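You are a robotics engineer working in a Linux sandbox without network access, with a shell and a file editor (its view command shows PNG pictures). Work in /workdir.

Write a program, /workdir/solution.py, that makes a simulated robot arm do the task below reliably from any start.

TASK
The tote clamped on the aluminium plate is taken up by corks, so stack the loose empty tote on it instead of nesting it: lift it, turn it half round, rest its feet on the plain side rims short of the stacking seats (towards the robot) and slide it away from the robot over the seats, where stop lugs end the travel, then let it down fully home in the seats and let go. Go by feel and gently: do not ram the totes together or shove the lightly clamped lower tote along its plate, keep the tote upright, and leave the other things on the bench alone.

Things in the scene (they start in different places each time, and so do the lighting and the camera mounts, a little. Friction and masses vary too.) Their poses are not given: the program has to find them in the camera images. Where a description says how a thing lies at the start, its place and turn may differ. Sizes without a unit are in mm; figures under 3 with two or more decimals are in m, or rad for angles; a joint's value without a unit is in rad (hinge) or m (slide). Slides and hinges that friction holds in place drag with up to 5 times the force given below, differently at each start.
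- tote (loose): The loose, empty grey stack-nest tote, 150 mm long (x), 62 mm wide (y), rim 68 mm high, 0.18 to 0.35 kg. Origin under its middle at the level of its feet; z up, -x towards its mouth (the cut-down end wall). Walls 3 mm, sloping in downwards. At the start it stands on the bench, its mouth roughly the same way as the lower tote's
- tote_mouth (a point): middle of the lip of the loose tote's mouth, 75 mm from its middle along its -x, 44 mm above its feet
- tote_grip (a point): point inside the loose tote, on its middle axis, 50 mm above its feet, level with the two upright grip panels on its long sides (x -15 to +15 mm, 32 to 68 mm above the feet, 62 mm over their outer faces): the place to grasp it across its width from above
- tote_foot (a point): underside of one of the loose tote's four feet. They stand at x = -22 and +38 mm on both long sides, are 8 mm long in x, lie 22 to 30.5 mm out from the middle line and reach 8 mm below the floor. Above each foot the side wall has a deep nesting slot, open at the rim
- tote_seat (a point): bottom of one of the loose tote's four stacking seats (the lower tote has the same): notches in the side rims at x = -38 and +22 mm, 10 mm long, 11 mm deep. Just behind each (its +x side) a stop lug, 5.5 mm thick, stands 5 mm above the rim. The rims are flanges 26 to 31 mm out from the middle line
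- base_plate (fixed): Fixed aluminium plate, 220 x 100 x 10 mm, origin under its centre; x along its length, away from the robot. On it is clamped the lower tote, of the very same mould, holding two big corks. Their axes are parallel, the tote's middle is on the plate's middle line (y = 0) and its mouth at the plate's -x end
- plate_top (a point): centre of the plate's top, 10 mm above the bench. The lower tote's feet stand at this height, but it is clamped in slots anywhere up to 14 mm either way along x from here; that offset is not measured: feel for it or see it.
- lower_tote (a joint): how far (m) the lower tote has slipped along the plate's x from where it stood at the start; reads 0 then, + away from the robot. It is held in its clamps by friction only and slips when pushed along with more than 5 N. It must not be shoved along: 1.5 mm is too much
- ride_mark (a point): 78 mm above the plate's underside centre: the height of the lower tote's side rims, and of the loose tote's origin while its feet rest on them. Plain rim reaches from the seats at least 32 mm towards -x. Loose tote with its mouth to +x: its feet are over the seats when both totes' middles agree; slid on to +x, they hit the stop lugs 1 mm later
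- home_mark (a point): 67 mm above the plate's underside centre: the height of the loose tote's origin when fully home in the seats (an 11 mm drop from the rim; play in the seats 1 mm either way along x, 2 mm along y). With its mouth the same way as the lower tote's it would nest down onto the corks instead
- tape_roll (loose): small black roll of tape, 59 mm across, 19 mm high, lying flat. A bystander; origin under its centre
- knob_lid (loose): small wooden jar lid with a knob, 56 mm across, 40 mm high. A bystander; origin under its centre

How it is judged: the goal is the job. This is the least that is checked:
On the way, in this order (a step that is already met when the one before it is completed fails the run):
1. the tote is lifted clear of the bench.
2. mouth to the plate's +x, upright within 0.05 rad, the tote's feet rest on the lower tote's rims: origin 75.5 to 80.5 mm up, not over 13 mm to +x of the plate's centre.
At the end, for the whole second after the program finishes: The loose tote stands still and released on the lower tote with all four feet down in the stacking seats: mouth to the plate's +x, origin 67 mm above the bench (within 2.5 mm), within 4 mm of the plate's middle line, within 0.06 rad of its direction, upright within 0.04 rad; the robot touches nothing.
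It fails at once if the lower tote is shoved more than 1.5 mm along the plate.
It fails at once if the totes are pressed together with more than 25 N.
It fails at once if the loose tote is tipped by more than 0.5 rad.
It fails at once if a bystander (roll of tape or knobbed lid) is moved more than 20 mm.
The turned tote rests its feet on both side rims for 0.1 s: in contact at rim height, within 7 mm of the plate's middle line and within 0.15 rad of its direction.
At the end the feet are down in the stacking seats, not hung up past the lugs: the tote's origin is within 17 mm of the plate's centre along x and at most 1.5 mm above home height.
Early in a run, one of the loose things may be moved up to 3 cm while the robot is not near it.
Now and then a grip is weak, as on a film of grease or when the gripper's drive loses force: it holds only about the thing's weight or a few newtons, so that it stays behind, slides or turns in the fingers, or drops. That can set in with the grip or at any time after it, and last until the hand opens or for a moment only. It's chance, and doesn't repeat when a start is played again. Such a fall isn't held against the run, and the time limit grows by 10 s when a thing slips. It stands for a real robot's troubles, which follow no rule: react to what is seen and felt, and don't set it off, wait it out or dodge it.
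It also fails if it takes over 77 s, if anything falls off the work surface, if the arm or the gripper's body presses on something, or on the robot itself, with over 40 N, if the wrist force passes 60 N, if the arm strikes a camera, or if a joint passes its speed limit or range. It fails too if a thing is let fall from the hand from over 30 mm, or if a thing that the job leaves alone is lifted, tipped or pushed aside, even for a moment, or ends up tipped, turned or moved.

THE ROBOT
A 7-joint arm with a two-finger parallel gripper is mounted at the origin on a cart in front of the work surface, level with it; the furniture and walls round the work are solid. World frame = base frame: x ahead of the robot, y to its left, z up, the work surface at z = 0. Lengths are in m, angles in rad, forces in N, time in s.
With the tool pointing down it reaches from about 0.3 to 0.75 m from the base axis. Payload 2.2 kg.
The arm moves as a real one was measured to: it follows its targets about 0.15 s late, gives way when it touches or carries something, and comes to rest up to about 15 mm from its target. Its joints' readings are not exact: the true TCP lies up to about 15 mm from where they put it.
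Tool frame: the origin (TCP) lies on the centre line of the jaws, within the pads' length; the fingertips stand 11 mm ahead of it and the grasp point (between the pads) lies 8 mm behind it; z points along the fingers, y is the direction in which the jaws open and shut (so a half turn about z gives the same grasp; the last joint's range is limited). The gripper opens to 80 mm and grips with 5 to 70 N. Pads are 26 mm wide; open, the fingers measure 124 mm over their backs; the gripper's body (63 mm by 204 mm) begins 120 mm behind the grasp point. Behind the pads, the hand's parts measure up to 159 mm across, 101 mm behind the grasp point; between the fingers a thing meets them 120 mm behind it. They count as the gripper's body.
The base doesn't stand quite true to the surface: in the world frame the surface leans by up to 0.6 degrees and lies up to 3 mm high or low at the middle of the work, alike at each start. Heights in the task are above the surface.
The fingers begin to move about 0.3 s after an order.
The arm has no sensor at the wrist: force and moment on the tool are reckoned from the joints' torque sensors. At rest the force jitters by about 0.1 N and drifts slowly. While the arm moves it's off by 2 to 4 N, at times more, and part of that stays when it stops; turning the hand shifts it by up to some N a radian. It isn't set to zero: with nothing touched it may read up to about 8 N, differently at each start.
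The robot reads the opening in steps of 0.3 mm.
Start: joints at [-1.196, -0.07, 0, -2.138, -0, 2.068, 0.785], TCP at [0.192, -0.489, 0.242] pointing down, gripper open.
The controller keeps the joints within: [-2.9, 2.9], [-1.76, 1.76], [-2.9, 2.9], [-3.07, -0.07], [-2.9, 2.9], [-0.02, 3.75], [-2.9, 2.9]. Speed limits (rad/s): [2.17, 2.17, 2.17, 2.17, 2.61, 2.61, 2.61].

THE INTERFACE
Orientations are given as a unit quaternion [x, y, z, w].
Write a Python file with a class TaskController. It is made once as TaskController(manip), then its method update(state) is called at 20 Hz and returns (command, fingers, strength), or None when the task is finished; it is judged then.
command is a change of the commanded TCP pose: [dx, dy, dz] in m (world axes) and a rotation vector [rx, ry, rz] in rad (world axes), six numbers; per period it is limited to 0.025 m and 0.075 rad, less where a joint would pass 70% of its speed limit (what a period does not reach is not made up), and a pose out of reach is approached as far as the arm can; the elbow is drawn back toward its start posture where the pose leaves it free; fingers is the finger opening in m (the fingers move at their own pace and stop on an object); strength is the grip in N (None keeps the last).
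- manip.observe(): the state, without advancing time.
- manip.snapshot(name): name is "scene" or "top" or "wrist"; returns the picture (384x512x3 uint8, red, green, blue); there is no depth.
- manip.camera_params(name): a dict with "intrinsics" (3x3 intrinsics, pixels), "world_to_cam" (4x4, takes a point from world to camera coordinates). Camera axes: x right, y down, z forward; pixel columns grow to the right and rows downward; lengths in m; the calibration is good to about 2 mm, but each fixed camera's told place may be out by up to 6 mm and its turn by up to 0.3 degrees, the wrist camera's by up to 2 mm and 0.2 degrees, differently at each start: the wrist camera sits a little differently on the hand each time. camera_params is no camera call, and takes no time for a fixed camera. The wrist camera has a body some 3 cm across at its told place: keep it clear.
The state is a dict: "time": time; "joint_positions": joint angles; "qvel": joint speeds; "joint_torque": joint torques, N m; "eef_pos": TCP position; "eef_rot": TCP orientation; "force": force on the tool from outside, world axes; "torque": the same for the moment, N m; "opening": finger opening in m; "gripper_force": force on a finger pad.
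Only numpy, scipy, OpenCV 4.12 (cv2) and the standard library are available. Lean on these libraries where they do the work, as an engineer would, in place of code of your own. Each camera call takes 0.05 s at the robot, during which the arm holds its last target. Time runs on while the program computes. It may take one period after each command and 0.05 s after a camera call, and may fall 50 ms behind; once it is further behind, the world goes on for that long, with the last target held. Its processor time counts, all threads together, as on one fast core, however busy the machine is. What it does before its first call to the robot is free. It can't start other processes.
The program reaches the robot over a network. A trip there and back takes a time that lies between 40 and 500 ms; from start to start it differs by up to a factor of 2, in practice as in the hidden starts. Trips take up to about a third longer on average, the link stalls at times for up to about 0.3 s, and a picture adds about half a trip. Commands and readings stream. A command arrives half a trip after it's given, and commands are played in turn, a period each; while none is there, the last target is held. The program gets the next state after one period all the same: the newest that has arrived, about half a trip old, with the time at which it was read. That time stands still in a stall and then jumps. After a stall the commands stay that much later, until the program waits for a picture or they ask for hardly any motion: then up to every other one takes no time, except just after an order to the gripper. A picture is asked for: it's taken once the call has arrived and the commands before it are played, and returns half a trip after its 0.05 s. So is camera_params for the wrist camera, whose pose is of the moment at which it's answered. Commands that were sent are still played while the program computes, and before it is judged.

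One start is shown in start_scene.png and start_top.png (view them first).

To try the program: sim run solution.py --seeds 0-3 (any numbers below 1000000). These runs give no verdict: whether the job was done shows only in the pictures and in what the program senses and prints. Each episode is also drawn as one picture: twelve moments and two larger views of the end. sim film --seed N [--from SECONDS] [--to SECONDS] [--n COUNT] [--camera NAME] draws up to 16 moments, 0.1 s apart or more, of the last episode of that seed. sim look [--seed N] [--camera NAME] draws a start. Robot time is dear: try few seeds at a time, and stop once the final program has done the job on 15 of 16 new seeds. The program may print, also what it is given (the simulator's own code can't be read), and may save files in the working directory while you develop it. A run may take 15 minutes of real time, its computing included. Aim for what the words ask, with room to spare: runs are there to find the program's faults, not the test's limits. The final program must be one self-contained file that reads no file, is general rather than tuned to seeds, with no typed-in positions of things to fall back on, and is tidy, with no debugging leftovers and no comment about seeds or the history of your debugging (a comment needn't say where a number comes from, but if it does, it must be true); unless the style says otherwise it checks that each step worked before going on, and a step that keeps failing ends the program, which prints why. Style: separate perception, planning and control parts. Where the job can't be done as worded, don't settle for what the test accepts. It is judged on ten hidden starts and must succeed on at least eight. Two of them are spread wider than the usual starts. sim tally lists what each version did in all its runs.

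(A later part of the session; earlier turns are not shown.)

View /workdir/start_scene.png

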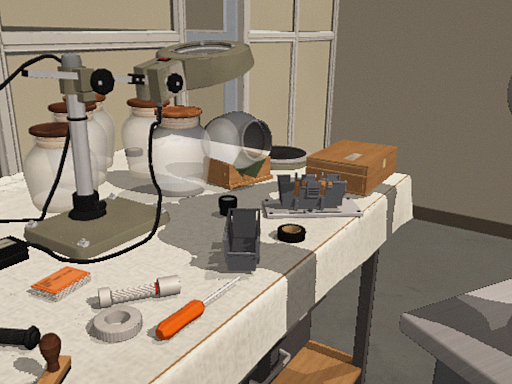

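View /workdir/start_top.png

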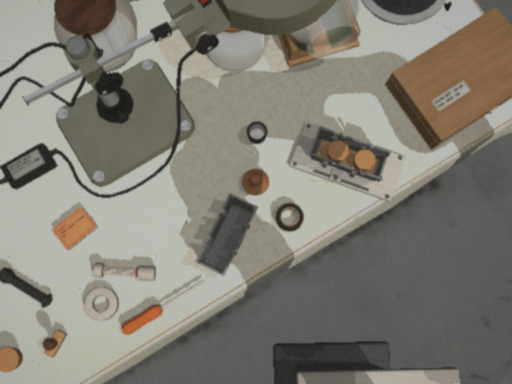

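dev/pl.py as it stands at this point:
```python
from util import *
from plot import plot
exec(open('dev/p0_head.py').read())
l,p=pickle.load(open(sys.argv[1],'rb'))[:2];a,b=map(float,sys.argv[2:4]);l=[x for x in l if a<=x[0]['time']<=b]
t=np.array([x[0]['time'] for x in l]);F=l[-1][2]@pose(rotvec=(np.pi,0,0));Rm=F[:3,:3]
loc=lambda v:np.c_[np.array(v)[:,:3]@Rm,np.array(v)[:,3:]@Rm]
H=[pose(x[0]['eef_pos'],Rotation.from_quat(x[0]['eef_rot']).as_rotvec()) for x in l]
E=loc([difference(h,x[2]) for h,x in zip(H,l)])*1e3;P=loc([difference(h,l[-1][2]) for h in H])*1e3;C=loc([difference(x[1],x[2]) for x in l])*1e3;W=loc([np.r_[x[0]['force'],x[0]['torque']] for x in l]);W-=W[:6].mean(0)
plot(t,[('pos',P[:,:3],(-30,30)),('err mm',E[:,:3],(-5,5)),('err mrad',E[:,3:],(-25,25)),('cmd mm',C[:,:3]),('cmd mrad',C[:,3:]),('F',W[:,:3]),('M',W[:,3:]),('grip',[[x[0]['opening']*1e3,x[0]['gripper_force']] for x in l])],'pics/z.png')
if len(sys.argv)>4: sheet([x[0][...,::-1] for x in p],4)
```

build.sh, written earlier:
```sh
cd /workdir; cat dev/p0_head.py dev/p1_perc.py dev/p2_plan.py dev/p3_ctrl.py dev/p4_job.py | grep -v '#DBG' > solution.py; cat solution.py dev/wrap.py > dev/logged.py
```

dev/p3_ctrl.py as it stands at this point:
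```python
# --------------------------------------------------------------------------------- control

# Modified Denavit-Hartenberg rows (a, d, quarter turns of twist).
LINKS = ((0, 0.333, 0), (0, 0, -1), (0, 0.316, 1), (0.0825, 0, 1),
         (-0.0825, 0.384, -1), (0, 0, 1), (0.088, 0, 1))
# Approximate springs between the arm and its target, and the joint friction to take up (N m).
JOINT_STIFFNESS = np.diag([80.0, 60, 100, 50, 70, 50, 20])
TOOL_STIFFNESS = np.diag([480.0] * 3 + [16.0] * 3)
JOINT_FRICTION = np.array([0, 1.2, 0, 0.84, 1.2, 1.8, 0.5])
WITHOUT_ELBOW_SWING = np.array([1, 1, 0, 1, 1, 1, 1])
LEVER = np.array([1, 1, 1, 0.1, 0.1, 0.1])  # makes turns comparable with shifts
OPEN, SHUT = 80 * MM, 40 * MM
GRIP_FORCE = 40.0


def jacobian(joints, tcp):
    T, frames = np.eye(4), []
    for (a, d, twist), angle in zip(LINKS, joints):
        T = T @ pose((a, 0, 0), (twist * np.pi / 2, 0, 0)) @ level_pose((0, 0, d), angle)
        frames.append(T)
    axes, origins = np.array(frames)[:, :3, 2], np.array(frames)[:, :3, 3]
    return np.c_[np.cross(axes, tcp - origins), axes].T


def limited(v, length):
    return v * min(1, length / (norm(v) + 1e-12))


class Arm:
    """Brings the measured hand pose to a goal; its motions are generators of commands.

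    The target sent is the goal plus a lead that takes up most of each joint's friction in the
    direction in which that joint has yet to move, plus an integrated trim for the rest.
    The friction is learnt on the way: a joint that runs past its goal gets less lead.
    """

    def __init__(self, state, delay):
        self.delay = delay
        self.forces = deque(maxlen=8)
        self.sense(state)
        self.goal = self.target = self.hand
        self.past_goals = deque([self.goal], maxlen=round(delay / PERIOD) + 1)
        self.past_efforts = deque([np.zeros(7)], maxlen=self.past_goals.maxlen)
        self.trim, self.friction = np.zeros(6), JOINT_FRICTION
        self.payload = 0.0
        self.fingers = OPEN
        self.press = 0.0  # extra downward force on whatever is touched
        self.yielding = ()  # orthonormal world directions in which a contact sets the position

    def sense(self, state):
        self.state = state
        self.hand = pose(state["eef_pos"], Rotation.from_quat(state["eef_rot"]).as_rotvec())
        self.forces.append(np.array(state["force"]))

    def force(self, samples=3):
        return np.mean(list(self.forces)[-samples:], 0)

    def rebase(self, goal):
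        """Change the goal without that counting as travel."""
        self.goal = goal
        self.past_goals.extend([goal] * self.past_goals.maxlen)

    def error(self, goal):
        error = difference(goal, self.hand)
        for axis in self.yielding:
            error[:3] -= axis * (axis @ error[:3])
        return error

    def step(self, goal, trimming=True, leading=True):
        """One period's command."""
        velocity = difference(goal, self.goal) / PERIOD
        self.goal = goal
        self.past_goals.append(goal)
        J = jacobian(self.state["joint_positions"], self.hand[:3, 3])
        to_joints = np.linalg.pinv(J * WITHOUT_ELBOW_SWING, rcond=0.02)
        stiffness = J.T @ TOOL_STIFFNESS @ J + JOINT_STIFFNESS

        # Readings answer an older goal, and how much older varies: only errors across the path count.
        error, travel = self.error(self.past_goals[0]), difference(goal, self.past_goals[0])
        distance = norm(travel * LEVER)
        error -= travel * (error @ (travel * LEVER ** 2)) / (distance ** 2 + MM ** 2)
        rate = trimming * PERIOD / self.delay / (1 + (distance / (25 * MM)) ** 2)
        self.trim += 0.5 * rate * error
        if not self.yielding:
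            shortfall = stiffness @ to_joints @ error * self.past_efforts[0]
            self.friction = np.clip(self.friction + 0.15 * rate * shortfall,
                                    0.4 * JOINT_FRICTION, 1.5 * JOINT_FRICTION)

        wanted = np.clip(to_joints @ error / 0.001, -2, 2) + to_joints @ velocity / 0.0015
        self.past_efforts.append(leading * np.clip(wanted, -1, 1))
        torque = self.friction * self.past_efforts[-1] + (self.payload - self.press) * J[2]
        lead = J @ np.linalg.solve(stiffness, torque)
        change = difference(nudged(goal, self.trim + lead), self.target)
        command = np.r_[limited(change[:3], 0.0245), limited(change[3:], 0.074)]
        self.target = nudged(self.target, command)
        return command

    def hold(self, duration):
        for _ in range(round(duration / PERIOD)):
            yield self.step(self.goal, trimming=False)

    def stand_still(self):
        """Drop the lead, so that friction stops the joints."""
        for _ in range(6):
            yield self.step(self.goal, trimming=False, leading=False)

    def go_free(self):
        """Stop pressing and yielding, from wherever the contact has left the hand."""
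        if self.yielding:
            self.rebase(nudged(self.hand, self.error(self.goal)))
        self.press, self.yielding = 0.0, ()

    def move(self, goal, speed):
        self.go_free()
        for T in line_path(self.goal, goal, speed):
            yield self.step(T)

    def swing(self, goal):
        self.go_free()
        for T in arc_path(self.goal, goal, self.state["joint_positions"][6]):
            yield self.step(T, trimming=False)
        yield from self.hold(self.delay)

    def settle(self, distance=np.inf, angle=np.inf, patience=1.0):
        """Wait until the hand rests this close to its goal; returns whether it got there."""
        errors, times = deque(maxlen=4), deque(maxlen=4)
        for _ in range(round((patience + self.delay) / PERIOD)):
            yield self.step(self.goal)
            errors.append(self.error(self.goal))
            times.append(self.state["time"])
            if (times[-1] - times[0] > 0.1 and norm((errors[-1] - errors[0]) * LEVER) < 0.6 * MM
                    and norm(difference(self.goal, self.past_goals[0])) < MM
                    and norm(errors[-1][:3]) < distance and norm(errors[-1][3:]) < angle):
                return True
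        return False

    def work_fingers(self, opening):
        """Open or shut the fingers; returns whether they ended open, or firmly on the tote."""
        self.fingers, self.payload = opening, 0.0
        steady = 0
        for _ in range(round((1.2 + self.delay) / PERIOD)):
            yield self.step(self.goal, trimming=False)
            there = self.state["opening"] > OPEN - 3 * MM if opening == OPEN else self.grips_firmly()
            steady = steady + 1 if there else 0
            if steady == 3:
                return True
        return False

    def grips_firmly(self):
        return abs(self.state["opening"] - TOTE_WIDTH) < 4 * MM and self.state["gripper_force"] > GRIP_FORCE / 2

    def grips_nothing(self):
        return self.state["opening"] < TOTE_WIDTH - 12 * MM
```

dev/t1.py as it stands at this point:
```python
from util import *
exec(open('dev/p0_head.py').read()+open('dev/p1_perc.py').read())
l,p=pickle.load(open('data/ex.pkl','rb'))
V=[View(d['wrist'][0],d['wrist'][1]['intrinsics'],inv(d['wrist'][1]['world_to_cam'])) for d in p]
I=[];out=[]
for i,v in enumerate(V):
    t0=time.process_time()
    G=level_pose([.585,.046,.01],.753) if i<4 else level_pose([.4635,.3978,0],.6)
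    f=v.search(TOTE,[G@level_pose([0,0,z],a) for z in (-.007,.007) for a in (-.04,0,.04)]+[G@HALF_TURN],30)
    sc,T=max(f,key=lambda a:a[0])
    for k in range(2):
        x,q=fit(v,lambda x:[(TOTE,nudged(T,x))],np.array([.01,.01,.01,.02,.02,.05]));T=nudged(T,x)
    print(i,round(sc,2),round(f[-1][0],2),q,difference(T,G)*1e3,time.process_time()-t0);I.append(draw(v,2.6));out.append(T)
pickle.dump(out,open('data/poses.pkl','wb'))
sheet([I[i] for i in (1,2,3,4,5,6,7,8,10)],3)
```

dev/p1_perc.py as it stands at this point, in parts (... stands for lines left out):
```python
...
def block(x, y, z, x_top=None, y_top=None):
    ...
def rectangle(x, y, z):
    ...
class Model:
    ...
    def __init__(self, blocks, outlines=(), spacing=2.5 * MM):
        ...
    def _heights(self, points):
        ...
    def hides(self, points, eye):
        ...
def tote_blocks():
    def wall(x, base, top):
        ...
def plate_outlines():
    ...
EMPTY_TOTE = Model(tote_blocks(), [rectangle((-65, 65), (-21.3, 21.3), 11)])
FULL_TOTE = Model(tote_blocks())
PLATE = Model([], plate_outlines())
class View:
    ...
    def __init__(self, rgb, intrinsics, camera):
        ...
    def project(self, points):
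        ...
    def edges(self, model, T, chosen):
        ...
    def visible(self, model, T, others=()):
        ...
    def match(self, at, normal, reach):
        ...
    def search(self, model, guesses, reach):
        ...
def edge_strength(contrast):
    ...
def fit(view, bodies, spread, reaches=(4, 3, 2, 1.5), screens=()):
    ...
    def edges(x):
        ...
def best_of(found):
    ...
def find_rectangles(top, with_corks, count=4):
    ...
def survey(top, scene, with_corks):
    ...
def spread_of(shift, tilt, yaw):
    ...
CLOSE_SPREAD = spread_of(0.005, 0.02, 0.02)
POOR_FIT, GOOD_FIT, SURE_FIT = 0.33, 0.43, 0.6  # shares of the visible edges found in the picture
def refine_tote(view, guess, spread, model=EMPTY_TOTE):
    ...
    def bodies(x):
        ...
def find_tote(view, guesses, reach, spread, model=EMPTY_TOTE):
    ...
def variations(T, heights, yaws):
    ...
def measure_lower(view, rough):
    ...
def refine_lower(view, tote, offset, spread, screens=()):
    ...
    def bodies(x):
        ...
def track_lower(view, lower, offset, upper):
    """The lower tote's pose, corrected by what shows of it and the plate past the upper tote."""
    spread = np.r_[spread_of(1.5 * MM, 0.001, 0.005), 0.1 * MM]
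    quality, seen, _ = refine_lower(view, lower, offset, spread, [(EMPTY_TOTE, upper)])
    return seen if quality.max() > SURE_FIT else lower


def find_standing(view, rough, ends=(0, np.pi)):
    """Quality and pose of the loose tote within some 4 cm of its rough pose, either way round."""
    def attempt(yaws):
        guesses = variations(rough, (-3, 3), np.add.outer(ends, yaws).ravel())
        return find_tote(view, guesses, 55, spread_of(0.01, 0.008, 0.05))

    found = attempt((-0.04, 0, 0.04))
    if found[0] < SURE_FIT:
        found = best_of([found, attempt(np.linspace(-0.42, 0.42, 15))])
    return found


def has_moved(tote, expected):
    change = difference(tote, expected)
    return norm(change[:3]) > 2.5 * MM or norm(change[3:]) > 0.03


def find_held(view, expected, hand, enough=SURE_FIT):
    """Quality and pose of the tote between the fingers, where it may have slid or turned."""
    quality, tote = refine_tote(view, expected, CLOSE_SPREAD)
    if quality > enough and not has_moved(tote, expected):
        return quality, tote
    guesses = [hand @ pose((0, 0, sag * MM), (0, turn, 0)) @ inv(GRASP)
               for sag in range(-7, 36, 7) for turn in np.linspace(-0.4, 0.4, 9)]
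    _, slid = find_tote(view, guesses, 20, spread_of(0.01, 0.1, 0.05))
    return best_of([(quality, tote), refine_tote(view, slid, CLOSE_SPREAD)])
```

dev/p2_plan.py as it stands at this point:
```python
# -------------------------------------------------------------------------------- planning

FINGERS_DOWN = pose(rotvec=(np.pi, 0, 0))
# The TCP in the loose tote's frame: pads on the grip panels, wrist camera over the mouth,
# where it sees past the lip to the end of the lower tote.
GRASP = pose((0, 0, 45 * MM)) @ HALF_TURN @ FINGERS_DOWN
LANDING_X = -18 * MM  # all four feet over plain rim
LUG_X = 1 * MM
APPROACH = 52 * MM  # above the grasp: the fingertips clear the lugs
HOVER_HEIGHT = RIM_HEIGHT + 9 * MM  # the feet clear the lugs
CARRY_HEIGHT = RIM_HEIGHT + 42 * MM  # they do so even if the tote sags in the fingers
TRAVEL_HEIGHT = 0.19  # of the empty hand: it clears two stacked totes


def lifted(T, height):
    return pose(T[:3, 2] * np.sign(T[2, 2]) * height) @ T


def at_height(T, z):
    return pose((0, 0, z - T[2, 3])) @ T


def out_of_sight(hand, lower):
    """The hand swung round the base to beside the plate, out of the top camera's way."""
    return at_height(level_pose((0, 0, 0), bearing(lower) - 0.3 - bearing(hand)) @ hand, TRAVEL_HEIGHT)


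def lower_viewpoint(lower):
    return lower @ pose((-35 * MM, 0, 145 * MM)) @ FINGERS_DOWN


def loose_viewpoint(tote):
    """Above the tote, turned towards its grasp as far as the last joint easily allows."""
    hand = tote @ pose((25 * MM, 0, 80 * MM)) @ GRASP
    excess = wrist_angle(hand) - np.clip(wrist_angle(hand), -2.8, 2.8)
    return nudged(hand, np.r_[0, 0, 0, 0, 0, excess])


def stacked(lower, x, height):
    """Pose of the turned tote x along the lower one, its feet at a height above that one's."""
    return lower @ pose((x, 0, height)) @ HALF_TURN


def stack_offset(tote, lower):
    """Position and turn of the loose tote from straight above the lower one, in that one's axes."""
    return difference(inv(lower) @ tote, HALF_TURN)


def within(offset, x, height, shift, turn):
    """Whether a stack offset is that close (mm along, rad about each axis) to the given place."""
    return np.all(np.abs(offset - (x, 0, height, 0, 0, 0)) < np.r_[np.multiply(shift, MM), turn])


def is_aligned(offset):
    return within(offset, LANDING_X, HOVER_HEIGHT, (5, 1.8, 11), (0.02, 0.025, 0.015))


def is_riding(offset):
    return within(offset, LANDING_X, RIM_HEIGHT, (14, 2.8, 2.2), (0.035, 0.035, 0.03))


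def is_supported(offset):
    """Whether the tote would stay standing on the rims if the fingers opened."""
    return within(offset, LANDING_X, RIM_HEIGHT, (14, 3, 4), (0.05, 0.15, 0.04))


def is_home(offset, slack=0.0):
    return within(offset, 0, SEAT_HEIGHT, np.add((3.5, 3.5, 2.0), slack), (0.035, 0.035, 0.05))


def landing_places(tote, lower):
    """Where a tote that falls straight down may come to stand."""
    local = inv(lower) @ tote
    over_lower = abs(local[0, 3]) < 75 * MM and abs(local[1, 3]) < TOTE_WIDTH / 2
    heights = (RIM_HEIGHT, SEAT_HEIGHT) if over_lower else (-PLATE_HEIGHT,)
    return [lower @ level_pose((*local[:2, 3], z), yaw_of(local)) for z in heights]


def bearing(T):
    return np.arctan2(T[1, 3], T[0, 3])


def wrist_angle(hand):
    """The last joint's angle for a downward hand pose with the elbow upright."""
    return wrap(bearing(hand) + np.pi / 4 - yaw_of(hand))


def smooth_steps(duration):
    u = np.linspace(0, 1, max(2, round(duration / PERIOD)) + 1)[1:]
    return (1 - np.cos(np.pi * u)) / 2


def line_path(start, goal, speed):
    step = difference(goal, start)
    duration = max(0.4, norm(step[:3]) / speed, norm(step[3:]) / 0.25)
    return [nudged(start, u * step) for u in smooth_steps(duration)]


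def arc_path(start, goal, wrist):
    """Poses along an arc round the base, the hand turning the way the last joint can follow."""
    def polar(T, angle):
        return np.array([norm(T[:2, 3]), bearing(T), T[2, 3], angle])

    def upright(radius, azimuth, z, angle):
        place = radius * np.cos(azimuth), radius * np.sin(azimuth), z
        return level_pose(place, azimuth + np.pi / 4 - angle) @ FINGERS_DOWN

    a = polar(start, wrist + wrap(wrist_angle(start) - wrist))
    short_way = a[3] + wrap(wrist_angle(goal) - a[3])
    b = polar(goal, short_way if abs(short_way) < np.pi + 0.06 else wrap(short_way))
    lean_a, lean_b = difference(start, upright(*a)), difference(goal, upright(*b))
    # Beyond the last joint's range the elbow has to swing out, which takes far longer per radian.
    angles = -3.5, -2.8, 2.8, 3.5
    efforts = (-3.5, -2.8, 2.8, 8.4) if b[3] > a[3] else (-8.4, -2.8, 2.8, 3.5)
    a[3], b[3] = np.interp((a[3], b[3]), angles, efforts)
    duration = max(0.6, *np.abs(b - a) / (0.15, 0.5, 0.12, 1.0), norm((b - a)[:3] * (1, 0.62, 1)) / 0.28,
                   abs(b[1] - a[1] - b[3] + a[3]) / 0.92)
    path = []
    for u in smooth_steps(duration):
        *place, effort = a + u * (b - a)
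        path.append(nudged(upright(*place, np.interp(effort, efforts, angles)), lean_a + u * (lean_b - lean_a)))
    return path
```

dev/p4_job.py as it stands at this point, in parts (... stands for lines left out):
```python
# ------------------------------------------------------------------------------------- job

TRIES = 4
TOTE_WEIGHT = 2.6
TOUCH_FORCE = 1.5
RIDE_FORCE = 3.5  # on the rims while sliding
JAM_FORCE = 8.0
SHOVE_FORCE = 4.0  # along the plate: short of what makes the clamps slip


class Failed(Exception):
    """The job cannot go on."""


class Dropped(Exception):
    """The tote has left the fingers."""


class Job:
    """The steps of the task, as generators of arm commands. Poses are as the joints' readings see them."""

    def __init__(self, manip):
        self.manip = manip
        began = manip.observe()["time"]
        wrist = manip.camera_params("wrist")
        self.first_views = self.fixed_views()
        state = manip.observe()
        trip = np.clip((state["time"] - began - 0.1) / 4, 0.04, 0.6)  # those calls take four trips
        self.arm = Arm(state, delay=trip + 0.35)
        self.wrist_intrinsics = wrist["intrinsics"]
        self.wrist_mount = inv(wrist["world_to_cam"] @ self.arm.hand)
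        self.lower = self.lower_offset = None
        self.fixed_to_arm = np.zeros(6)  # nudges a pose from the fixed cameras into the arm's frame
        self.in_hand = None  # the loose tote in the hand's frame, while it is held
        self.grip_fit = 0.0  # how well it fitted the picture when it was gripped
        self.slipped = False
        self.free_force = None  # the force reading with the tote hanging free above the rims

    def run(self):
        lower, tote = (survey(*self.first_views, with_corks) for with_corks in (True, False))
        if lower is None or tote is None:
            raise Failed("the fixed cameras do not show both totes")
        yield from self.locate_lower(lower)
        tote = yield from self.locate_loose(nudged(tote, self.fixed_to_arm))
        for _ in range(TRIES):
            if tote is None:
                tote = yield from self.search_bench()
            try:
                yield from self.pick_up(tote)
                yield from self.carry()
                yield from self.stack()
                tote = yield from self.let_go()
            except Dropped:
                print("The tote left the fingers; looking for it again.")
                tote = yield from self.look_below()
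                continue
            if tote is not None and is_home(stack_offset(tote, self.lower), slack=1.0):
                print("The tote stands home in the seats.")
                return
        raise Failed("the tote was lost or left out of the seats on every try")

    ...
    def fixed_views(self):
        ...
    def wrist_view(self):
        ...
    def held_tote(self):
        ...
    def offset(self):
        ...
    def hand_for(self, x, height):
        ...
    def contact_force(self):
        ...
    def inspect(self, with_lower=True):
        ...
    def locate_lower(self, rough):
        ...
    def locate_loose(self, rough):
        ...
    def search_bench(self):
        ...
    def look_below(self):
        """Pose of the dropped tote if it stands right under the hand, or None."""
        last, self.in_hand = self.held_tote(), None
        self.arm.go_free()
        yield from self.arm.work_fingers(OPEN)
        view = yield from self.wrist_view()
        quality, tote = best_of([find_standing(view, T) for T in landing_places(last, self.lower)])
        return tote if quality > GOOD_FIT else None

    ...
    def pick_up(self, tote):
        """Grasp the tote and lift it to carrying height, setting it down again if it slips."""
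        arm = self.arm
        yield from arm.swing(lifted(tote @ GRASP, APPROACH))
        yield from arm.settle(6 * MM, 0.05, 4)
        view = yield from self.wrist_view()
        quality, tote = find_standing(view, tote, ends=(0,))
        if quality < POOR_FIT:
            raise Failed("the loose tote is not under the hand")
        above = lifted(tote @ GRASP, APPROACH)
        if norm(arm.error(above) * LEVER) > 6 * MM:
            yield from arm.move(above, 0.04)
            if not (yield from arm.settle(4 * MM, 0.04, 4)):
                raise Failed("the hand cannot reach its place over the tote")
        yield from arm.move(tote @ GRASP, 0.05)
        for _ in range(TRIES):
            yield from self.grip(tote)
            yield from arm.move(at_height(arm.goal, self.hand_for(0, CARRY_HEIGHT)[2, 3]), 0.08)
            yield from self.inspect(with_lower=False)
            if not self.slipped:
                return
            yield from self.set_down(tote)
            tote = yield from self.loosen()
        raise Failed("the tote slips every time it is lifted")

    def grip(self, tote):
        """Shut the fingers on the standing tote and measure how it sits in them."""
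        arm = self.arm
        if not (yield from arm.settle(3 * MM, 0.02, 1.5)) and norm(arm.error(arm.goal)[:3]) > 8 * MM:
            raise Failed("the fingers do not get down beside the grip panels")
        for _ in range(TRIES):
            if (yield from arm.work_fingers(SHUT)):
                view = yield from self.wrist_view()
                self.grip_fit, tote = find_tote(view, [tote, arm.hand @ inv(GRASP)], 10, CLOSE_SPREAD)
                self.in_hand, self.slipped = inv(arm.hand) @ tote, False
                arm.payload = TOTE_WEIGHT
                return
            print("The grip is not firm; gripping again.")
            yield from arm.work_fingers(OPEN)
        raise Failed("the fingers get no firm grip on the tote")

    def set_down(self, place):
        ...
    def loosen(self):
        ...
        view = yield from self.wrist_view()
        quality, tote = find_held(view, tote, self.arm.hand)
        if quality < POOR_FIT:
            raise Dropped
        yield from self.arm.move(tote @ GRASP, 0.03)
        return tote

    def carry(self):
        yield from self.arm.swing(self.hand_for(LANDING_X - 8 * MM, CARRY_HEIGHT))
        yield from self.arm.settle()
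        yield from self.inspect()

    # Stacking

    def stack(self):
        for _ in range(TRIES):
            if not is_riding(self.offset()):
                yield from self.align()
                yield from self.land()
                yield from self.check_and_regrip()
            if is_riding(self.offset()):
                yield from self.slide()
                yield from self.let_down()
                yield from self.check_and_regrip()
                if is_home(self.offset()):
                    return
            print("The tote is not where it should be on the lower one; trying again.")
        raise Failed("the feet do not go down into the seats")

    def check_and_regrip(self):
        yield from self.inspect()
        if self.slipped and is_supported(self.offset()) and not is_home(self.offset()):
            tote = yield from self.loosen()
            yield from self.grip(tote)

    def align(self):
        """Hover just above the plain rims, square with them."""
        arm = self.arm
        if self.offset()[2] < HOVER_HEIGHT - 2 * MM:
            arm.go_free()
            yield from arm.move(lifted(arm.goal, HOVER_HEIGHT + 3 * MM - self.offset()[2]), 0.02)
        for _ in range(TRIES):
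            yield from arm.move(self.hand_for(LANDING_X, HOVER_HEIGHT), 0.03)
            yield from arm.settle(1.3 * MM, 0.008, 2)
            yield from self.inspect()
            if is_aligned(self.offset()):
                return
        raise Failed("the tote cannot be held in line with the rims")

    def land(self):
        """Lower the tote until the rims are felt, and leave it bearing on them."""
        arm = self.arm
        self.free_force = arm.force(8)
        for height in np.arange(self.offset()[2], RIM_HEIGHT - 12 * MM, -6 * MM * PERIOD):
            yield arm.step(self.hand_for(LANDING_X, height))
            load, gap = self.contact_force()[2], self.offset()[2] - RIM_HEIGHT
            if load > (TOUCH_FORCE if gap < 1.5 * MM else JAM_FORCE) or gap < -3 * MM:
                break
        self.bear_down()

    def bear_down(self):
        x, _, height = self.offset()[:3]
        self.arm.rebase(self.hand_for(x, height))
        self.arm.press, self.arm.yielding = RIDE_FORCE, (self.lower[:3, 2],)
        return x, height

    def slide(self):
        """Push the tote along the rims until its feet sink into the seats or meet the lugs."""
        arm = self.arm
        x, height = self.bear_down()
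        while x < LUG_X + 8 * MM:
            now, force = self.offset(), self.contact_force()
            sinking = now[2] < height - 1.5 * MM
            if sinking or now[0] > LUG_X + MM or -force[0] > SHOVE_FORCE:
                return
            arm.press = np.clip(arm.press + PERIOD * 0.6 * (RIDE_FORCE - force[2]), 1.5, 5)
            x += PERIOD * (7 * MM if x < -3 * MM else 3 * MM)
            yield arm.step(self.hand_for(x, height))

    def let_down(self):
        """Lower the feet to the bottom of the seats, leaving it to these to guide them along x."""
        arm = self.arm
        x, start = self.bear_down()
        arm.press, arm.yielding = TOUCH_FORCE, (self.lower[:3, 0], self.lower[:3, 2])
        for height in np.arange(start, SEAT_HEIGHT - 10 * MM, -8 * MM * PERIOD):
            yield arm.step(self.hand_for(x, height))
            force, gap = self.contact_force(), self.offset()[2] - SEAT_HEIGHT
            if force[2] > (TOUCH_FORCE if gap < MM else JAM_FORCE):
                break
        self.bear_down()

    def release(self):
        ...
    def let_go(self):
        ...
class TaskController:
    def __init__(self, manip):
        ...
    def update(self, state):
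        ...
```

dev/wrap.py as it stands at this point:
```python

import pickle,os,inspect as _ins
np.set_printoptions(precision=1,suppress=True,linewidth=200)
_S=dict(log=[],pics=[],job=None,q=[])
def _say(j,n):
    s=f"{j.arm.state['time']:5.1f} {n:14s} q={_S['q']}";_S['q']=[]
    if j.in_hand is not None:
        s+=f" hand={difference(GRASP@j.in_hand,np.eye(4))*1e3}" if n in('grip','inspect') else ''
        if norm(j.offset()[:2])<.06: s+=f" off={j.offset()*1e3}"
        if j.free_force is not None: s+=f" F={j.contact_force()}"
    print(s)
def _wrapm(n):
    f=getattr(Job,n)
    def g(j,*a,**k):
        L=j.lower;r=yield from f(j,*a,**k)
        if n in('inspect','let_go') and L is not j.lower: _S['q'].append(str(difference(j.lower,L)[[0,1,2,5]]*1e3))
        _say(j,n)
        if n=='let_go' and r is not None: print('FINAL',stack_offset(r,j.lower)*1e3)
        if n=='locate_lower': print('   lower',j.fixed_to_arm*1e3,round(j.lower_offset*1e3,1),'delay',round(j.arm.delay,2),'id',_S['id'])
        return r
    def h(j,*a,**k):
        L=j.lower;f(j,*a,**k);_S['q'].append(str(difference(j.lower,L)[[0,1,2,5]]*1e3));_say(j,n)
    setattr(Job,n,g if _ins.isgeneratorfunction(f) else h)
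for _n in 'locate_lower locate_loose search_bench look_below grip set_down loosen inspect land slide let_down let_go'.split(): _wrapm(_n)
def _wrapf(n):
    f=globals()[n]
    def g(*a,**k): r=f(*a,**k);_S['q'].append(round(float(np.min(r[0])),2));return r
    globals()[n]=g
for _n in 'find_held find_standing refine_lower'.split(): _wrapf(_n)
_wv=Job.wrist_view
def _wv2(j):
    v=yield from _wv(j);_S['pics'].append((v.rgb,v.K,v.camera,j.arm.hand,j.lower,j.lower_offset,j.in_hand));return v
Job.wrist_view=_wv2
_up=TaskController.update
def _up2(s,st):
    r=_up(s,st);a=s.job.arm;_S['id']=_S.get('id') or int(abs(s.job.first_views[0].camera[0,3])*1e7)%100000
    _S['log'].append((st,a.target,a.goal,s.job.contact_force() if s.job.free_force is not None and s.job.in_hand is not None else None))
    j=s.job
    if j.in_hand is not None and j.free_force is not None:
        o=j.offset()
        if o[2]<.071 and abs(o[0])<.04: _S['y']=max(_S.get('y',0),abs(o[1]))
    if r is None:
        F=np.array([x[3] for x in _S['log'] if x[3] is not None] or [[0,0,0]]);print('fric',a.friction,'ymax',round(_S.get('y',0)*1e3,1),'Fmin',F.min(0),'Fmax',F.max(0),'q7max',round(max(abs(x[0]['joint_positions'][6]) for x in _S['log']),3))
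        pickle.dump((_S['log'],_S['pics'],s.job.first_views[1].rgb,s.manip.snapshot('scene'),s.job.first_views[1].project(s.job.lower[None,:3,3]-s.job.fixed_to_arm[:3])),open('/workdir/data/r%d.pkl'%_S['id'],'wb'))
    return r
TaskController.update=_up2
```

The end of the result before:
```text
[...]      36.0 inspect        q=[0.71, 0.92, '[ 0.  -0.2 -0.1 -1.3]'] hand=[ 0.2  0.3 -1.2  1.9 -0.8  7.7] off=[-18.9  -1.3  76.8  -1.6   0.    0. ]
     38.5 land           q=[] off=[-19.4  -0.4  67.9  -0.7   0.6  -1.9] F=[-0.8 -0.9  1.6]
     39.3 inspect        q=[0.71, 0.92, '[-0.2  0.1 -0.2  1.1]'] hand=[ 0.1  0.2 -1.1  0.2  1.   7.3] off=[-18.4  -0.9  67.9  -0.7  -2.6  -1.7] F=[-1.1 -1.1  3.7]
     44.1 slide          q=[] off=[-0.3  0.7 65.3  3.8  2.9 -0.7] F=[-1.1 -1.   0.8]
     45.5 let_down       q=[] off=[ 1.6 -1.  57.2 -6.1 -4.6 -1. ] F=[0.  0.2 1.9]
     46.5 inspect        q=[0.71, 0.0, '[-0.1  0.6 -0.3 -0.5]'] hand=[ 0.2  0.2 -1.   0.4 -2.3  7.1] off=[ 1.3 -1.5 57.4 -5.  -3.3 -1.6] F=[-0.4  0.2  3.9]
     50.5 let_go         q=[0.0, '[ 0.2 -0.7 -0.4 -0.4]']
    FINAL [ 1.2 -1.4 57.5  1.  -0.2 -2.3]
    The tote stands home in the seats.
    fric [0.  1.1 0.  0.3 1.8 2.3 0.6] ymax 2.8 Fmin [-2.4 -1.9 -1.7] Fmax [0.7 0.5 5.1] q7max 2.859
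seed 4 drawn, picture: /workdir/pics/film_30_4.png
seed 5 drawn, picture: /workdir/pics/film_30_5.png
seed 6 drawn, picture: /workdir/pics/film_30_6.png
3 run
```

```bash
cd /workdir; sim film --seed 3 --from 16.5 --to 30 --n 16; python3 dev/pl.py data/r6808.pkl 23.5 46; python3 - <<'E'
import pickle,numpy as np
np.set_printoptions(precision=1,suppress=True,linewidth=200)
l,p=pickle.load(open('data/r99016.pkl','rb'))[:2]
for x in l[::3]:
    s=x[0]
    if 15.5<s['time']<19.2 or 26<s['time']<29: print(round(s['time'],2),s['eef_pos']*1e3,round(s['opening']*1e3,1),round(s['gripper_force'],1),s['force'])
E
```

View /workdir/pics/z.png

```text
picture: /workdir/pics/part_0_3.png
15.57 [552.  322.5  54.6] 69.8 0.0 [-0.9 -1.2 -0.1]
15.67 [551.4 322.6  54.4] 60.2 33.4 [ 0.2 -1.   1.1]
15.78 [551.4 322.6  54.4] 59.9 40.0 [-0.6 -0.7  1.7]
16.02 [550.9 321.5  53.6] 61.7 6.3 [ 0.1 -0.8  0.8]
16.91 [550.8 321.3  52.8] 61.7 6.3 [-0.3 -1.3  0.8]
17.07 [550.8 321.3  52.8] 61.7 6.3 [-0.5 -1.4  0.8]
17.22 [550.8 321.3  52.8] 61.7 6.3 [-0.5 -1.3  0.8]
17.36 [550.9 321.4  52.9] 61.7 6.3 [-0.9 -1.6 -0.2]
17.51 [552.3 322.4  56.7] 61.7 6.3 [-1.5 -1.3 -1.2]
17.65 [554.3 322.9  63.7] 61.4 6.3 [-1.  -1.1 -1.2]
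17.81 [555.  323.1  74.5] 61.1 6.3 [-0.9 -0.5 -1.1]
18.0 [555.7 323.1  93.6] 45.7 0.0 [-0.4 -0.6 -0.5]
18.11 [556.6 323.1 106.7] 40.4 0.0 [-0.5 -1.7 -0.2]
18.24 [556.8 322.8 124.1] 40.2 0.0 [ 0.4 -2.2  0.5]
18.4 [556.3 322.3 143.8] 39.9 0.0 [ 0.6 -2.3 -0.1]
18.59 [553.2 322.2 158.3] 39.9 0.0 [ 0.4 -2.2  0.5]
18.73 [549.6 322.9 156.1] 41.0 0.0 [ 0.1 -0.9 -0.2]
18.88 [549.5 321.2 155. ] 53.3 0.0 [ 0.2 -0.5 -0.1]
19.01 [550.2 320.  155. ] 66.3 0.0 [ 0.  -0.8 -0.4]
19.15 [550.  320.  154.9] 78.6 0.0 [ 0.1 -0.6  0.3]
26.1 [557.9 319.8  54.9] 61.7 8.2 [ 0.3 -0.8  0.6]
26.23 [557.4 320.   53.9] 61.7 7.1 [ 0.  -0.5  0.7]
27.01 [557.3 320.1  53.8] 61.7 7.1 [-0.3 -0.2  0.5]
27.12 [557.3 320.1  53.8] 61.7 7.1 [-0.2 -0.2  0.6]
27.29 [557.3 320.1  53.8] 61.7 7.1 [-0.3 -0.3  0.6]
27.48 [558.8 321.7  57.3] 61.7 7.1 [-1.6 -0.3 -1.6]
27.58 [559.9 322.2  61.6] 61.4 7.1 [-1.5 -0.4 -2.2]
27.78 [560.9 321.9  73.3] 61.1 7.1 [-1.8 -1.4 -2.4]
27.93 [561.5 321.8  86.2] 58.5 6.9 [-1.2 -2.2 -1.2]
28.06 [562.8 322.1 102. ] 41.9 0.0 [-1.7 -1.4 -1. ]
28.23 [562.9 321.7 124.7] 40.2 0.0 [-0.7 -1.9 -0.4]
28.37 [562.4 321.2 142.2] 39.9 0.0 [-0.2 -1.3 -0.4]
28.52 [561.4 320.5 157.8] 39.9 0.0 [ 0.  -0.8  0.6]
28.68 [558.2 320.1 158.3] 39.9 0.0 [ 0.3  0.  -0.2]
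28.83 [557.  319.2 156.8] 50.1 0.0 [ 0.2  0.  -0.3]
28.95 [557.2 318.8 156.7] 61.4 0.0 [ 0.3 -0.2 -0.1]
```

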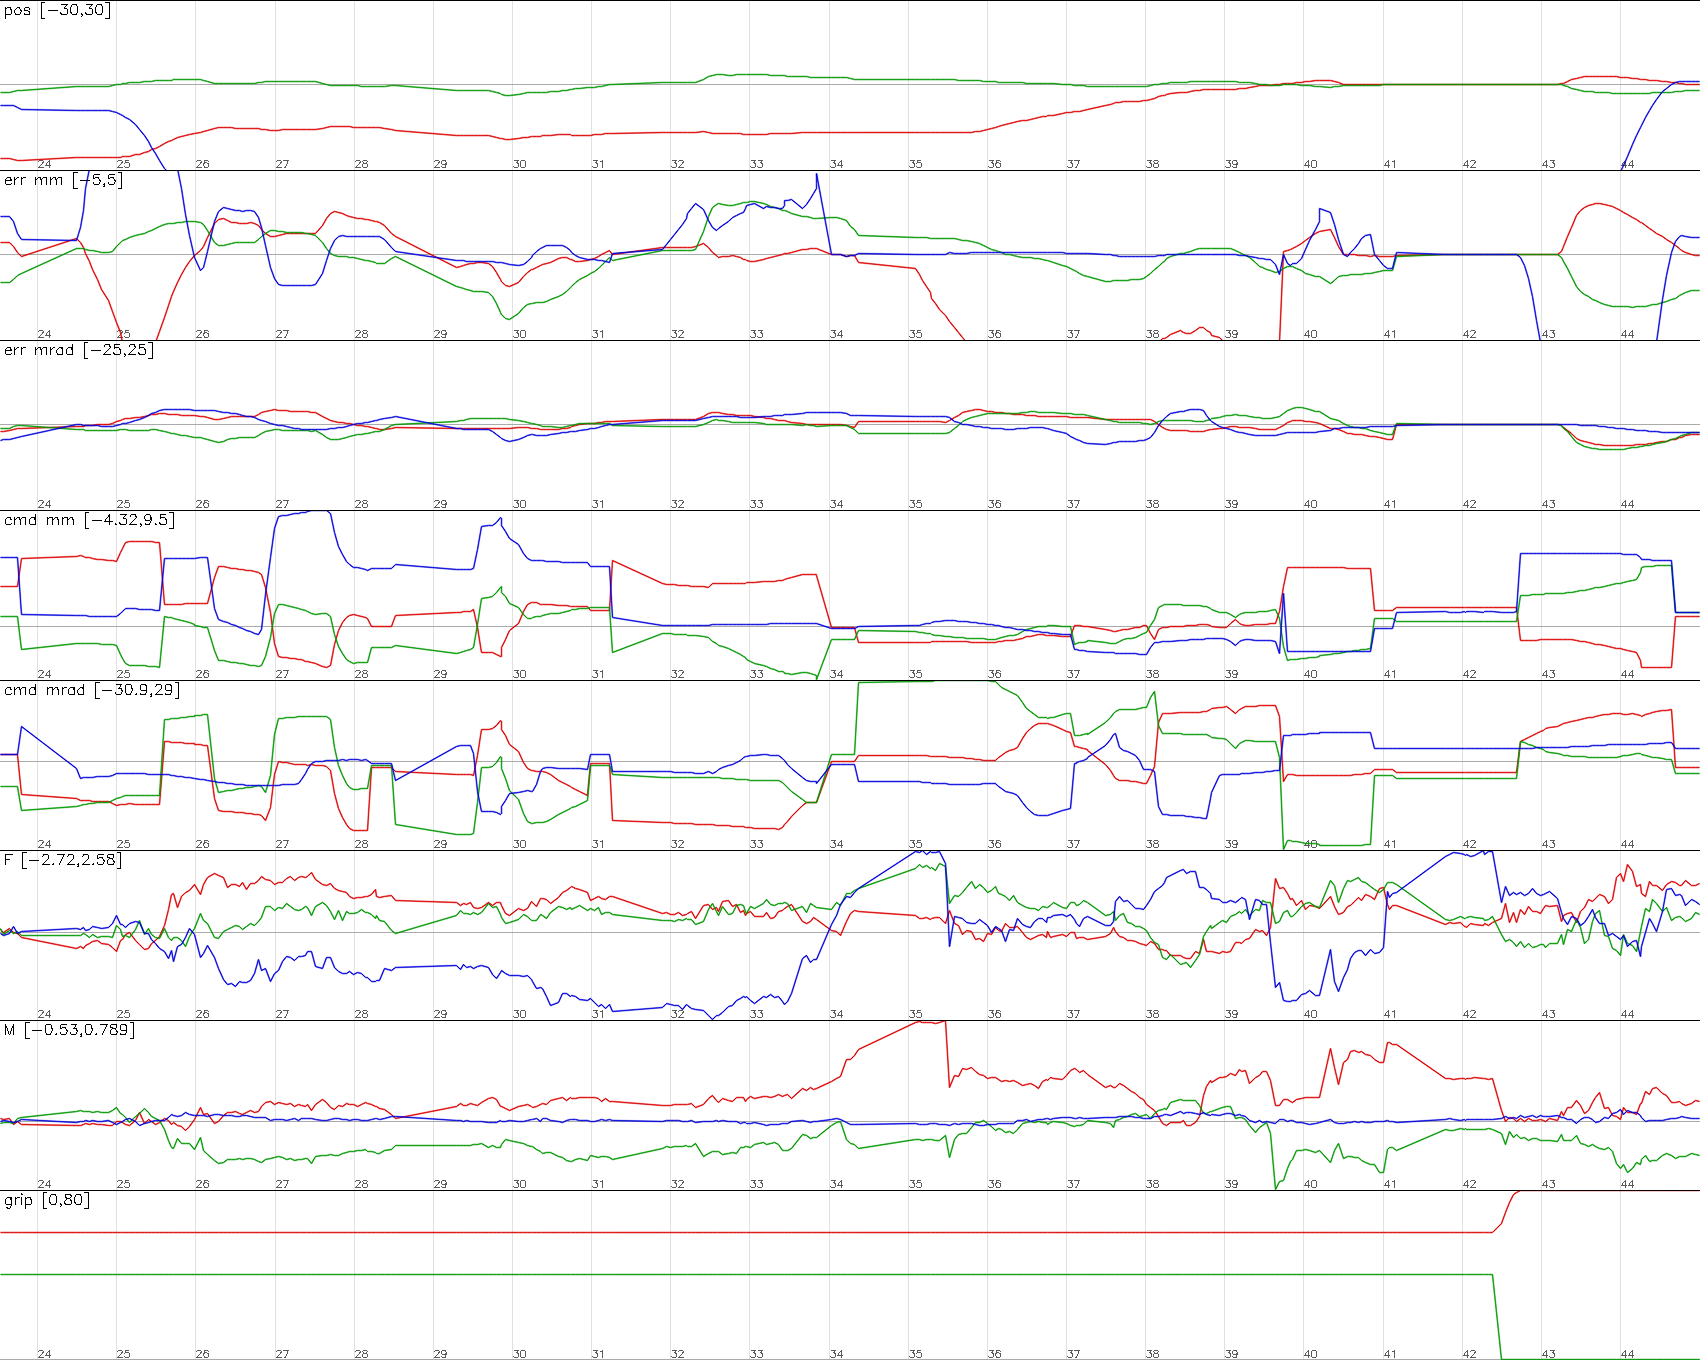

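```bash
cd /workdir; cat > dev/sub.py <<'E'
def sub(fn,*pairs):
    s=open(fn).read()
    for p in pairs:
        if len(p)==3: i=s.index(p[0]);j=s.index(p[1],i);s=s[:i]+p[2]+s[j:]
        else: assert p[0] in s,p[0];s=s.replace(*p)
    open(fn,'w').write(s)
E
PYTHONPATH=dev python3 - <<'E'
from sub import sub
sub('dev/p3_ctrl.py',("[0, 1.2, 0, 0.84, 1.2, 1.8, 0.5]","[0, 1.1, 0, 0.45, 1.3, 2.2, 0.55]"),
("self.friction + 0.15 * rate * shortfall,\n                                    0.4 * JOINT_FRICTION, 1.5 * JOINT_FRICTION)","self.friction + 0.15 * rate * shortfall, 0, 1.5 * JOINT_FRICTION)"))
sub('dev/p1_perc.py',("def find_standing","def has_moved",'''def find_standing(view, rough, ends=(0, np.pi)):
    """Quality and pose of the loose tote within some 4 cm of its rough pose, either way round."""
    def attempt(yaws):
        guesses = variations(rough, (-3, 3), np.add.outer(ends, yaws).ravel())
        return find_tote(view, guesses, 55, spread_of(0.01, 0.008, 0.05))

    found = attempt((-0.04, 0, 0.04))
    if found[0] < SURE_FIT:
        found = best_of([found, attempt(np.linspace(-0.42, 0.42, 15))])
    return found


def find_fallen(view, places):
    """Quality and pose of the tote near one of the places, where it may lean on something."""
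    found = best_of([find_standing(view, T, ends=(0,)) for T in places])
    if found[0] < SURE_FIT:
        leans = np.linspace(-0.3, 0.3, 5)
        guesses = [T @ pose(rotvec=(roll, pitch, 0)) for roll in leans for pitch in leans
                   for T in variations(found[1], (0,), (-0.06, 0, 0.06))]
        spread = spread_of(0.02, 0.15, 0.1)
        _, tote = find_tote(view, guesses, 55, spread)
        _, tote = refine_tote(view, tote, spread)
        found = best_of([found, refine_tote(view, tote, spread)])
    return found


'''))
sub('dev/p2_plan.py',("HOVER_HEIGHT = ","TRAVEL_HEIGHT","CARRY_HEIGHT = RIM_HEIGHT + 40 * MM  # the feet clear the lugs even if the tote sags in the fingers\n"),
("def is_aligned","def is_riding",'''def is_aligned(offset):
    return within(offset, LANDING_X, offset[2], (6, 1.8, 1), (0.02, 0.025, 0.015))


'''))
sub('dev/p4_job.py',("Dropped","Lost"),("The tote has left the fingers.","The tote is no longer in the fingers, or not where they expect it."),("The tote left the fingers; looking for it again.","Lost the tote; looking for it again."),
("JAM_FORCE = 8.0","JAM_FORCE = 6.0"),
("        last, self.in_hand = self.held_tote(), None\n","        self.in_hand = None\n"),
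("best_of([find_standing(view, T) for T in landing_places(last, self.lower)])","find_fallen(view, landing_places(last, self.lower))"),
("        self.in_hand = None\n        self.arm.go_free()\n","        last, self.in_hand = self.arm.hand @ inv(GRASP), None\n        self.arm.go_free()\n"),
('raise Failed("the loose tote is not under the hand")','raise Lost'),
("            if (yield from arm.work_fingers(SHUT)):",'            print("The grip is not firm','''            if (yield from arm.work_fingers(SHUT)):
                view = yield from self.wrist_view()
                if arm.grips_firmly():
                    self.grip_fit, tote = find_tote(view, [tote, arm.hand @ inv(GRASP)], 10, CLOSE_SPREAD)
                    self.in_hand, self.slipped = inv(arm.hand) @ tote, False
                    arm.payload = TOTE_WEIGHT
                    return
'''),
("                yield from self.carry()\n",""),("    def carry","    # Stacking",""),("self.align()","self.carry()"),
("    def align(","    def bear_down",'''    def carry(self):
        """Bring the tote, turned half round, to above the plain rims and look at both totes."""
        arm = self.arm
        rise = CARRY_HEIGHT - self.offset()[2]
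        if rise > 15 * MM:
            arm.go_free()
            yield from arm.move(lifted(arm.goal, rise), 0.03)
        for _ in range(TRIES):
            yield from arm.swing(self.hand_for(LANDING_X, CARRY_HEIGHT))
            yield from self.inspect()
            if norm(arm.error(self.hand_for(LANDING_X, CARRY_HEIGHT)) * LEVER) < 9 * MM:
                return
            yield from arm.settle(3 * MM, 0.02, 2)
        raise Failed("the tote cannot be held above the rims")

    def land(self):
        """Lower the tote until the rims are felt, and leave it bearing on them.

        It's one unbroken descent, since the hand strays sideways whenever its joints stick and restart.
        """
        arm = self.arm
        self.free_force, height = arm.force(4), self.offset()[2]
        arm.rebase(self.hand_for(LANDING_X, height))
        for _ in range(round(10 / PERIOD)):
            now, load = self.offset(), self.contact_force()[2]
            gap = now[2] - RIM_HEIGHT
            if load > (TOUCH_FORCE if gap < 1.5 * MM else JAM_FORCE):
                break
            if gap < -3 * MM or height < RIM_HEIGHT - 12 * MM:
                break
            if 3 * MM < gap < 5 * MM and load < TOTE_WEIGHT:
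                self.free_force = arm.force(6)
            speed = np.interp(height - RIM_HEIGHT, (6 * MM, 25 * MM), (6 * MM, 20 * MM))
            if 0 < height - RIM_HEIGHT < 8 * MM and not is_aligned(now):
                speed = 2 * MM
            height -= speed * PERIOD
            yield arm.step(self.hand_for(LANDING_X, height))
        self.bear_down(TOTE_WEIGHT)

'''),
("def bear_down(self):\n","def bear_down(self, force):\n        \"\"\"Press the tote down where it is; returns its place along the lower tote and its height.\"\"\"\n"),("self.arm.yielding = RIDE_FORCE,","self.arm.yielding = force,"),
("        x, height = self.bear_down()","    def let_down",'''        x, height = self.bear_down(RIDE_FORCE)
        overrun = 0.0
        while overrun < 6 * MM:
            now, force = self.offset(), self.contact_force()
            sinking = now[2] < height - 1.5 * MM
            blocked = -force[0] > SHOVE_FORCE or x - now[0] > 14 * MM
            if sinking or blocked or now[0] > LUG_X + 1.5 * MM:
                return
            arm.press = np.clip(arm.press + PERIOD * 0.6 * (RIDE_FORCE - force[2]), 1.5, 5)
            advance = PERIOD * (7 * MM if now[0] < -7 * MM else 3 * MM)
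            x += advance
            overrun += advance * (now[0] > -MM)
            yield arm.step(self.hand_for(x, height))

'''),
("        x, start = self.bear_down()\n        arm.press, arm.yielding = TOUCH_FORCE, (self.lower[:3, 0], self.lower[:3, 2])\n","        x, start = self.bear_down(TOUCH_FORCE)\n        arm.yielding += (self.lower[:3, 0],)\n"),
("        self.bear_down()\n","        self.bear_down(TOTE_WEIGHT)\n"))
sub('dev/wrap.py',("find_held find_standing refine_lower","find_held find_standing find_fallen measure_lower"))
E
sh dev/build.sh; sim run dev/logged.py --seeds 7 | tee /tmp/o; grep -q Traceback /tmp/o || sim run dev/logged.py --seeds 9-11
```

```text
seed 7: ran (39.42 s, 0.92 s of it while the program computed)
  peaks (forces smoothed over 0.04 s; joint_speed as a share of its limit): {'wrist_N': 3.03, 'joint_speed': 0.37}
  printed:
      6.5 locate_lower   q=[0.7]
       lower [  7.7  -8.3   7.8 -10.1 -28.4   0. ] -5.1 delay 0.62 id 98102
     10.3 locate_loose   q=[0.79]
     16.9 grip           q=[0.73] hand=[-1.  -1.   1.  -1.8  1.2  6.3]
     19.3 inspect        q=[0.66] hand=[-1.  -1.   1.  -1.3  0.9  6.1]
     23.0 inspect        q=[0.62, '[0.2 1.7 1.1 2.9]'] hand=[-0.8 -0.9  1.  -0.2  2.9  7.5] off=[-19.    3.8 107.2  10.8  -9.5  -4.1]
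     26.9 land           q=[] off=[-18.3  -0.4  68.3  -5.    4.4   5.1] F=[ 0.1 -0.   1.6]
     27.7 inspect        q=[0.62, '[-0.3 -0.1  0.1  0.6]'] hand=[-1.  -1.   1.1 -2.   5.9  7.3] off=[-18.   -0.6  68.1  -1.4  -0.6   3.2] F=[0.2 0.  2.6]
     31.7 slide          q=[] off=[-0.3  1.4 64.8  3.9  2.4  0.4] F=[ 0.1  0.6 -0.2]
     33.1 let_down       q=[] off=[-0.6 -1.1 57.2 -4.2 -2.6 -0.1] F=[0.6 2.1 1.5]
     33.9 inspect        q=[0.6, '[-0.1  0.5 -0.1 -0.4]'] hand=[-0.9 -1.   1.  -2.   4.2  7. ] off=[-0.9 -1.5 57.1 -3.8 -1.3 -0.2] F=[0.4 2.  3.5]
     37.5 let_go         q=['[ 0.7 -0.9  0.  -1. ]']
    FINAL [-0.6 -1.5 57.2 -2.6 -3.9  0.7]
    The tote stands home in the seats.
    fric [0.  1.1 0.  0.2 0.6 2.3 0.4] ymax 2.0 Fmin [-1.3 -1.  -1. ] Fmax [0.7 2.1 3.7] q7max 1.492
seed 7 drawn, picture: /workdir/pics/film_31_7.png
1 run
seed 9: ran (42.12 s, 0.87 s of it while the program computed)
  peaks (forces smoothed over 0.04 s; joint_speed as a share of its limit): {'wrist_N': 5.02, 'joint_speed': 0.23}
  printed:
      7.5 locate_lower   q=[0.69]
       lower [  5.9  -8.8   8.1  -5.  -32.    0. ] 6.6 delay 0.66 id 25899
     10.7 locate_loose   q=[0.69]
     18.6 grip           q=[0.72] hand=[-0.1  0.3  0.6 -1.2  0.9 -0.2]
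     20.9 inspect        q=[0.66] hand=[-0.2  0.4  0.6 -0.8  1.7 -0.5]
     24.0 inspect        q=[0.61, '[0.2 2.3 0.8 1.3]'] hand=[-0.3  0.3  0.6 -0.7  4.7 -0.8] off=[-16.2   0.  103.4   8.9  -9.4  -1. ]
     28.0 land           q=[] off=[-18.3  -0.4  67.9   0.2  -0.7  -8. ] F=[-0.1 -0.4  1.6]
     29.0 inspect        q=[0.63, '[-0.4 -0.3  0.3  1. ]'] hand=[-0.3  0.3  0.7 -1.2  6.5 -0.6] off=[-17.8  -0.7  67.4  -0.6  -1.8  -4.2] F=[-0.4 -0.3  3.6]
     33.6 slide          q=[] off=[ 0.3  1.3 65.5  2.   3.   3. ] F=[-1.  -1.2  0. ]
     35.2 let_down       q=[] off=[-0.4 -1.  56.4 -1.2 -0.2 -4.6] F=[ 0.3 -0.7  1.5]
     36.2 inspect        q=[0.62, '[-0.2  0.5 -0.3 -0.4]'] hand=[-0.5  0.3  0.8 -1.3  8.4 -0.2] off=[-0.6 -1.4 56.6 -1.5 -2.3 -3.2] F=[-0.2 -0.   4.4]
     40.0 let_go         q=['[ 0.6 -0.4 -0.1 -1.6]']
    FINAL [-1.5 -1.5 56.2  3.4  6.  -3.7]
    The tote stands home in the seats.
    fric [0.  1.1 0.  0.1 0.3 2.4 0.4] ymax 2.0 Fmin [-2.2 -1.9 -1.2] Fmax [0.7 0.5 5.6] q7max 0.785
seed 10: ran (42.92 s, 0.84 s of it while the program computed)
  peaks (forces smoothed over 0.04 s; joint_speed as a share of its limit): {'wrist_N': 5.57, 'joint_speed': 0.36}
  printed:
      7.1 locate_lower   q=[0.73]
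       lower [  9.3  -7.3   6.   -7.4 -25.3   0. ] 0.3 delay 0.69 id 75736
     10.3 locate_loose   q=[0.74]
     18.5 grip           q=[0.74] hand=[-1.5 -1.7 -1.1 -0.1  6.2 -0.9]
     21.0 inspect        q=[0.68] hand=[-1.3 -1.7 -1.2 -0.2  1.9 -1.6]
     24.0 inspect        q=[0.66, '[0.4 0.  0.6 1.1]'] hand=[-1.  -1.7 -0.8  0.6 -3.7 -0.9] off=[-18.9   0.5 109.1   2.1   8.   -2.6]
     29.1 land           q=[] off=[-18.1  -0.8  68.4  -0.4  -1.3  -1.8] F=[-0.6 -0.   1.7]
     30.1 inspect        q=[0.64, '[-0.5  0.2  0.1  1.1]'] hand=[-1.  -1.7 -1.1 -0.5 -3.3 -0.4] off=[-17.5  -1.1  67.9  -1.4  -0.8  -0.6] F=[-1.2 -0.1  3.9]
     34.5 slide          q=[] off=[-0.7  0.5 66.1  2.4  1.9  0.7] F=[-2.2 -0.4  2.1]
     36.0 let_down       q=[] off=[ 0.4 -1.  57.8 -4.1 -2.9 -0.2] F=[-1.   0.2  1.6]
     37.0 inspect        q=[0.59, '[-0.2  0.5 -0.4 -0.3]'] hand=[-1.  -1.7 -1.1 -0.7 -2.9 -0.4] off=[-0.6 -1.4 57.3 -3.  -2.4 -0.8] F=[-0.8  1.2  3.9]
     40.8 let_go         q=['[ 0.7 -0.7  0.2 -1.6]']
    FINAL [-0.3 -1.3 57.7 -2.4 -1.6  1.1]
    The tote stands home in the seats.
    fric [0.  1.  0.  0.  1.3 2.2 0.5] ymax 3.0 Fmin [-2.8 -1.1 -0.1] Fmax [1.  1.5 5.9] q7max 0.858
seed 11: ran (43.19 s, 0.84 s of it while the program computed)
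  peaks (forces smoothed over 0.04 s; joint_speed as a share of its limit): {'wrist_N': 5.38, 'joint_speed': 0.6}
  printed:
      7.0 locate_lower   q=[0.7]
       lower [ 19.1  -5.7   5.8 -12.1 -27.2   0. ] -9.9 delay 0.66 id 60127
     11.0 locate_loose   q=[0.68]
     18.5 grip           q=[0.72] hand=[ 4.   0.5 -1.   0.7 -4.8  3.6]
     21.0 inspect        q=[0.7] hand=[ 3.9  0.5 -1.1  1.2 -3.7  4.4]
     24.9 inspect        q=[0.73, '[ 0.3 -0.2  0.1 -0.6]'] hand=[  4.2   0.4  -0.7   2.1 -11.2   4. ] off=[-19.5   1.2 109.6  -1.7   5.7   2.3]
     29.5 land           q=[] off=[-17.4   0.8  68.1   0.6  -0.2  -1. ] F=[-1.1  0.2  2.1]
     30.4 inspect        q=[0.72, '[-0.7  1.  -0.1  1.1]'] hand=[  4.2   0.3  -0.8   1.9 -12.3   3.7] off=[-18.   -1.8  68.   -0.3  -0.9  -3.1] F=[-0.5  0.6  3. ]
     34.5 slide          q=[] off=[-0.9  1.2 66.5  2.6  2.3  0.6] F=[-0.5 -0.7  1.7]
     36.4 let_down       q=[] off=[-0.7 -1.  57.3 -3.8 -5.5 -1.9] F=[1.4 1.2 1.6]
     37.4 inspect        q=[0.73, '[-0.2  0.4  0.1  0.2]'] hand=[  4.3   0.3  -1.1   0.8 -10.2   4.7] off=[-0.5 -1.4 56.6 -2.9 -8.1 -1.2] F=[1.1 1.8 3.8]
     41.2 let_go         q=['[ 0.8 -0.7 -0.  -1.1]']
    FINAL [-0.7 -1.4 57.4 -0.1  0.3 -1.3]
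    The tote stands home in the seats.
    fric [0.  0.9 0.  0.1 1.6 2.2 0.6] ymax 2.5 Fmin [-1.6 -1.6 -1. ] Fmax [1.8 1.7 4.8] q7max 2.416
seed 9 drawn, picture: /workdir/pics/film_34_9.png
seed 10 drawn, picture: /workdir/pics/film_34_10.png
seed 11 drawn, picture: /workdir/pics/film_34_11.png
3 run
```

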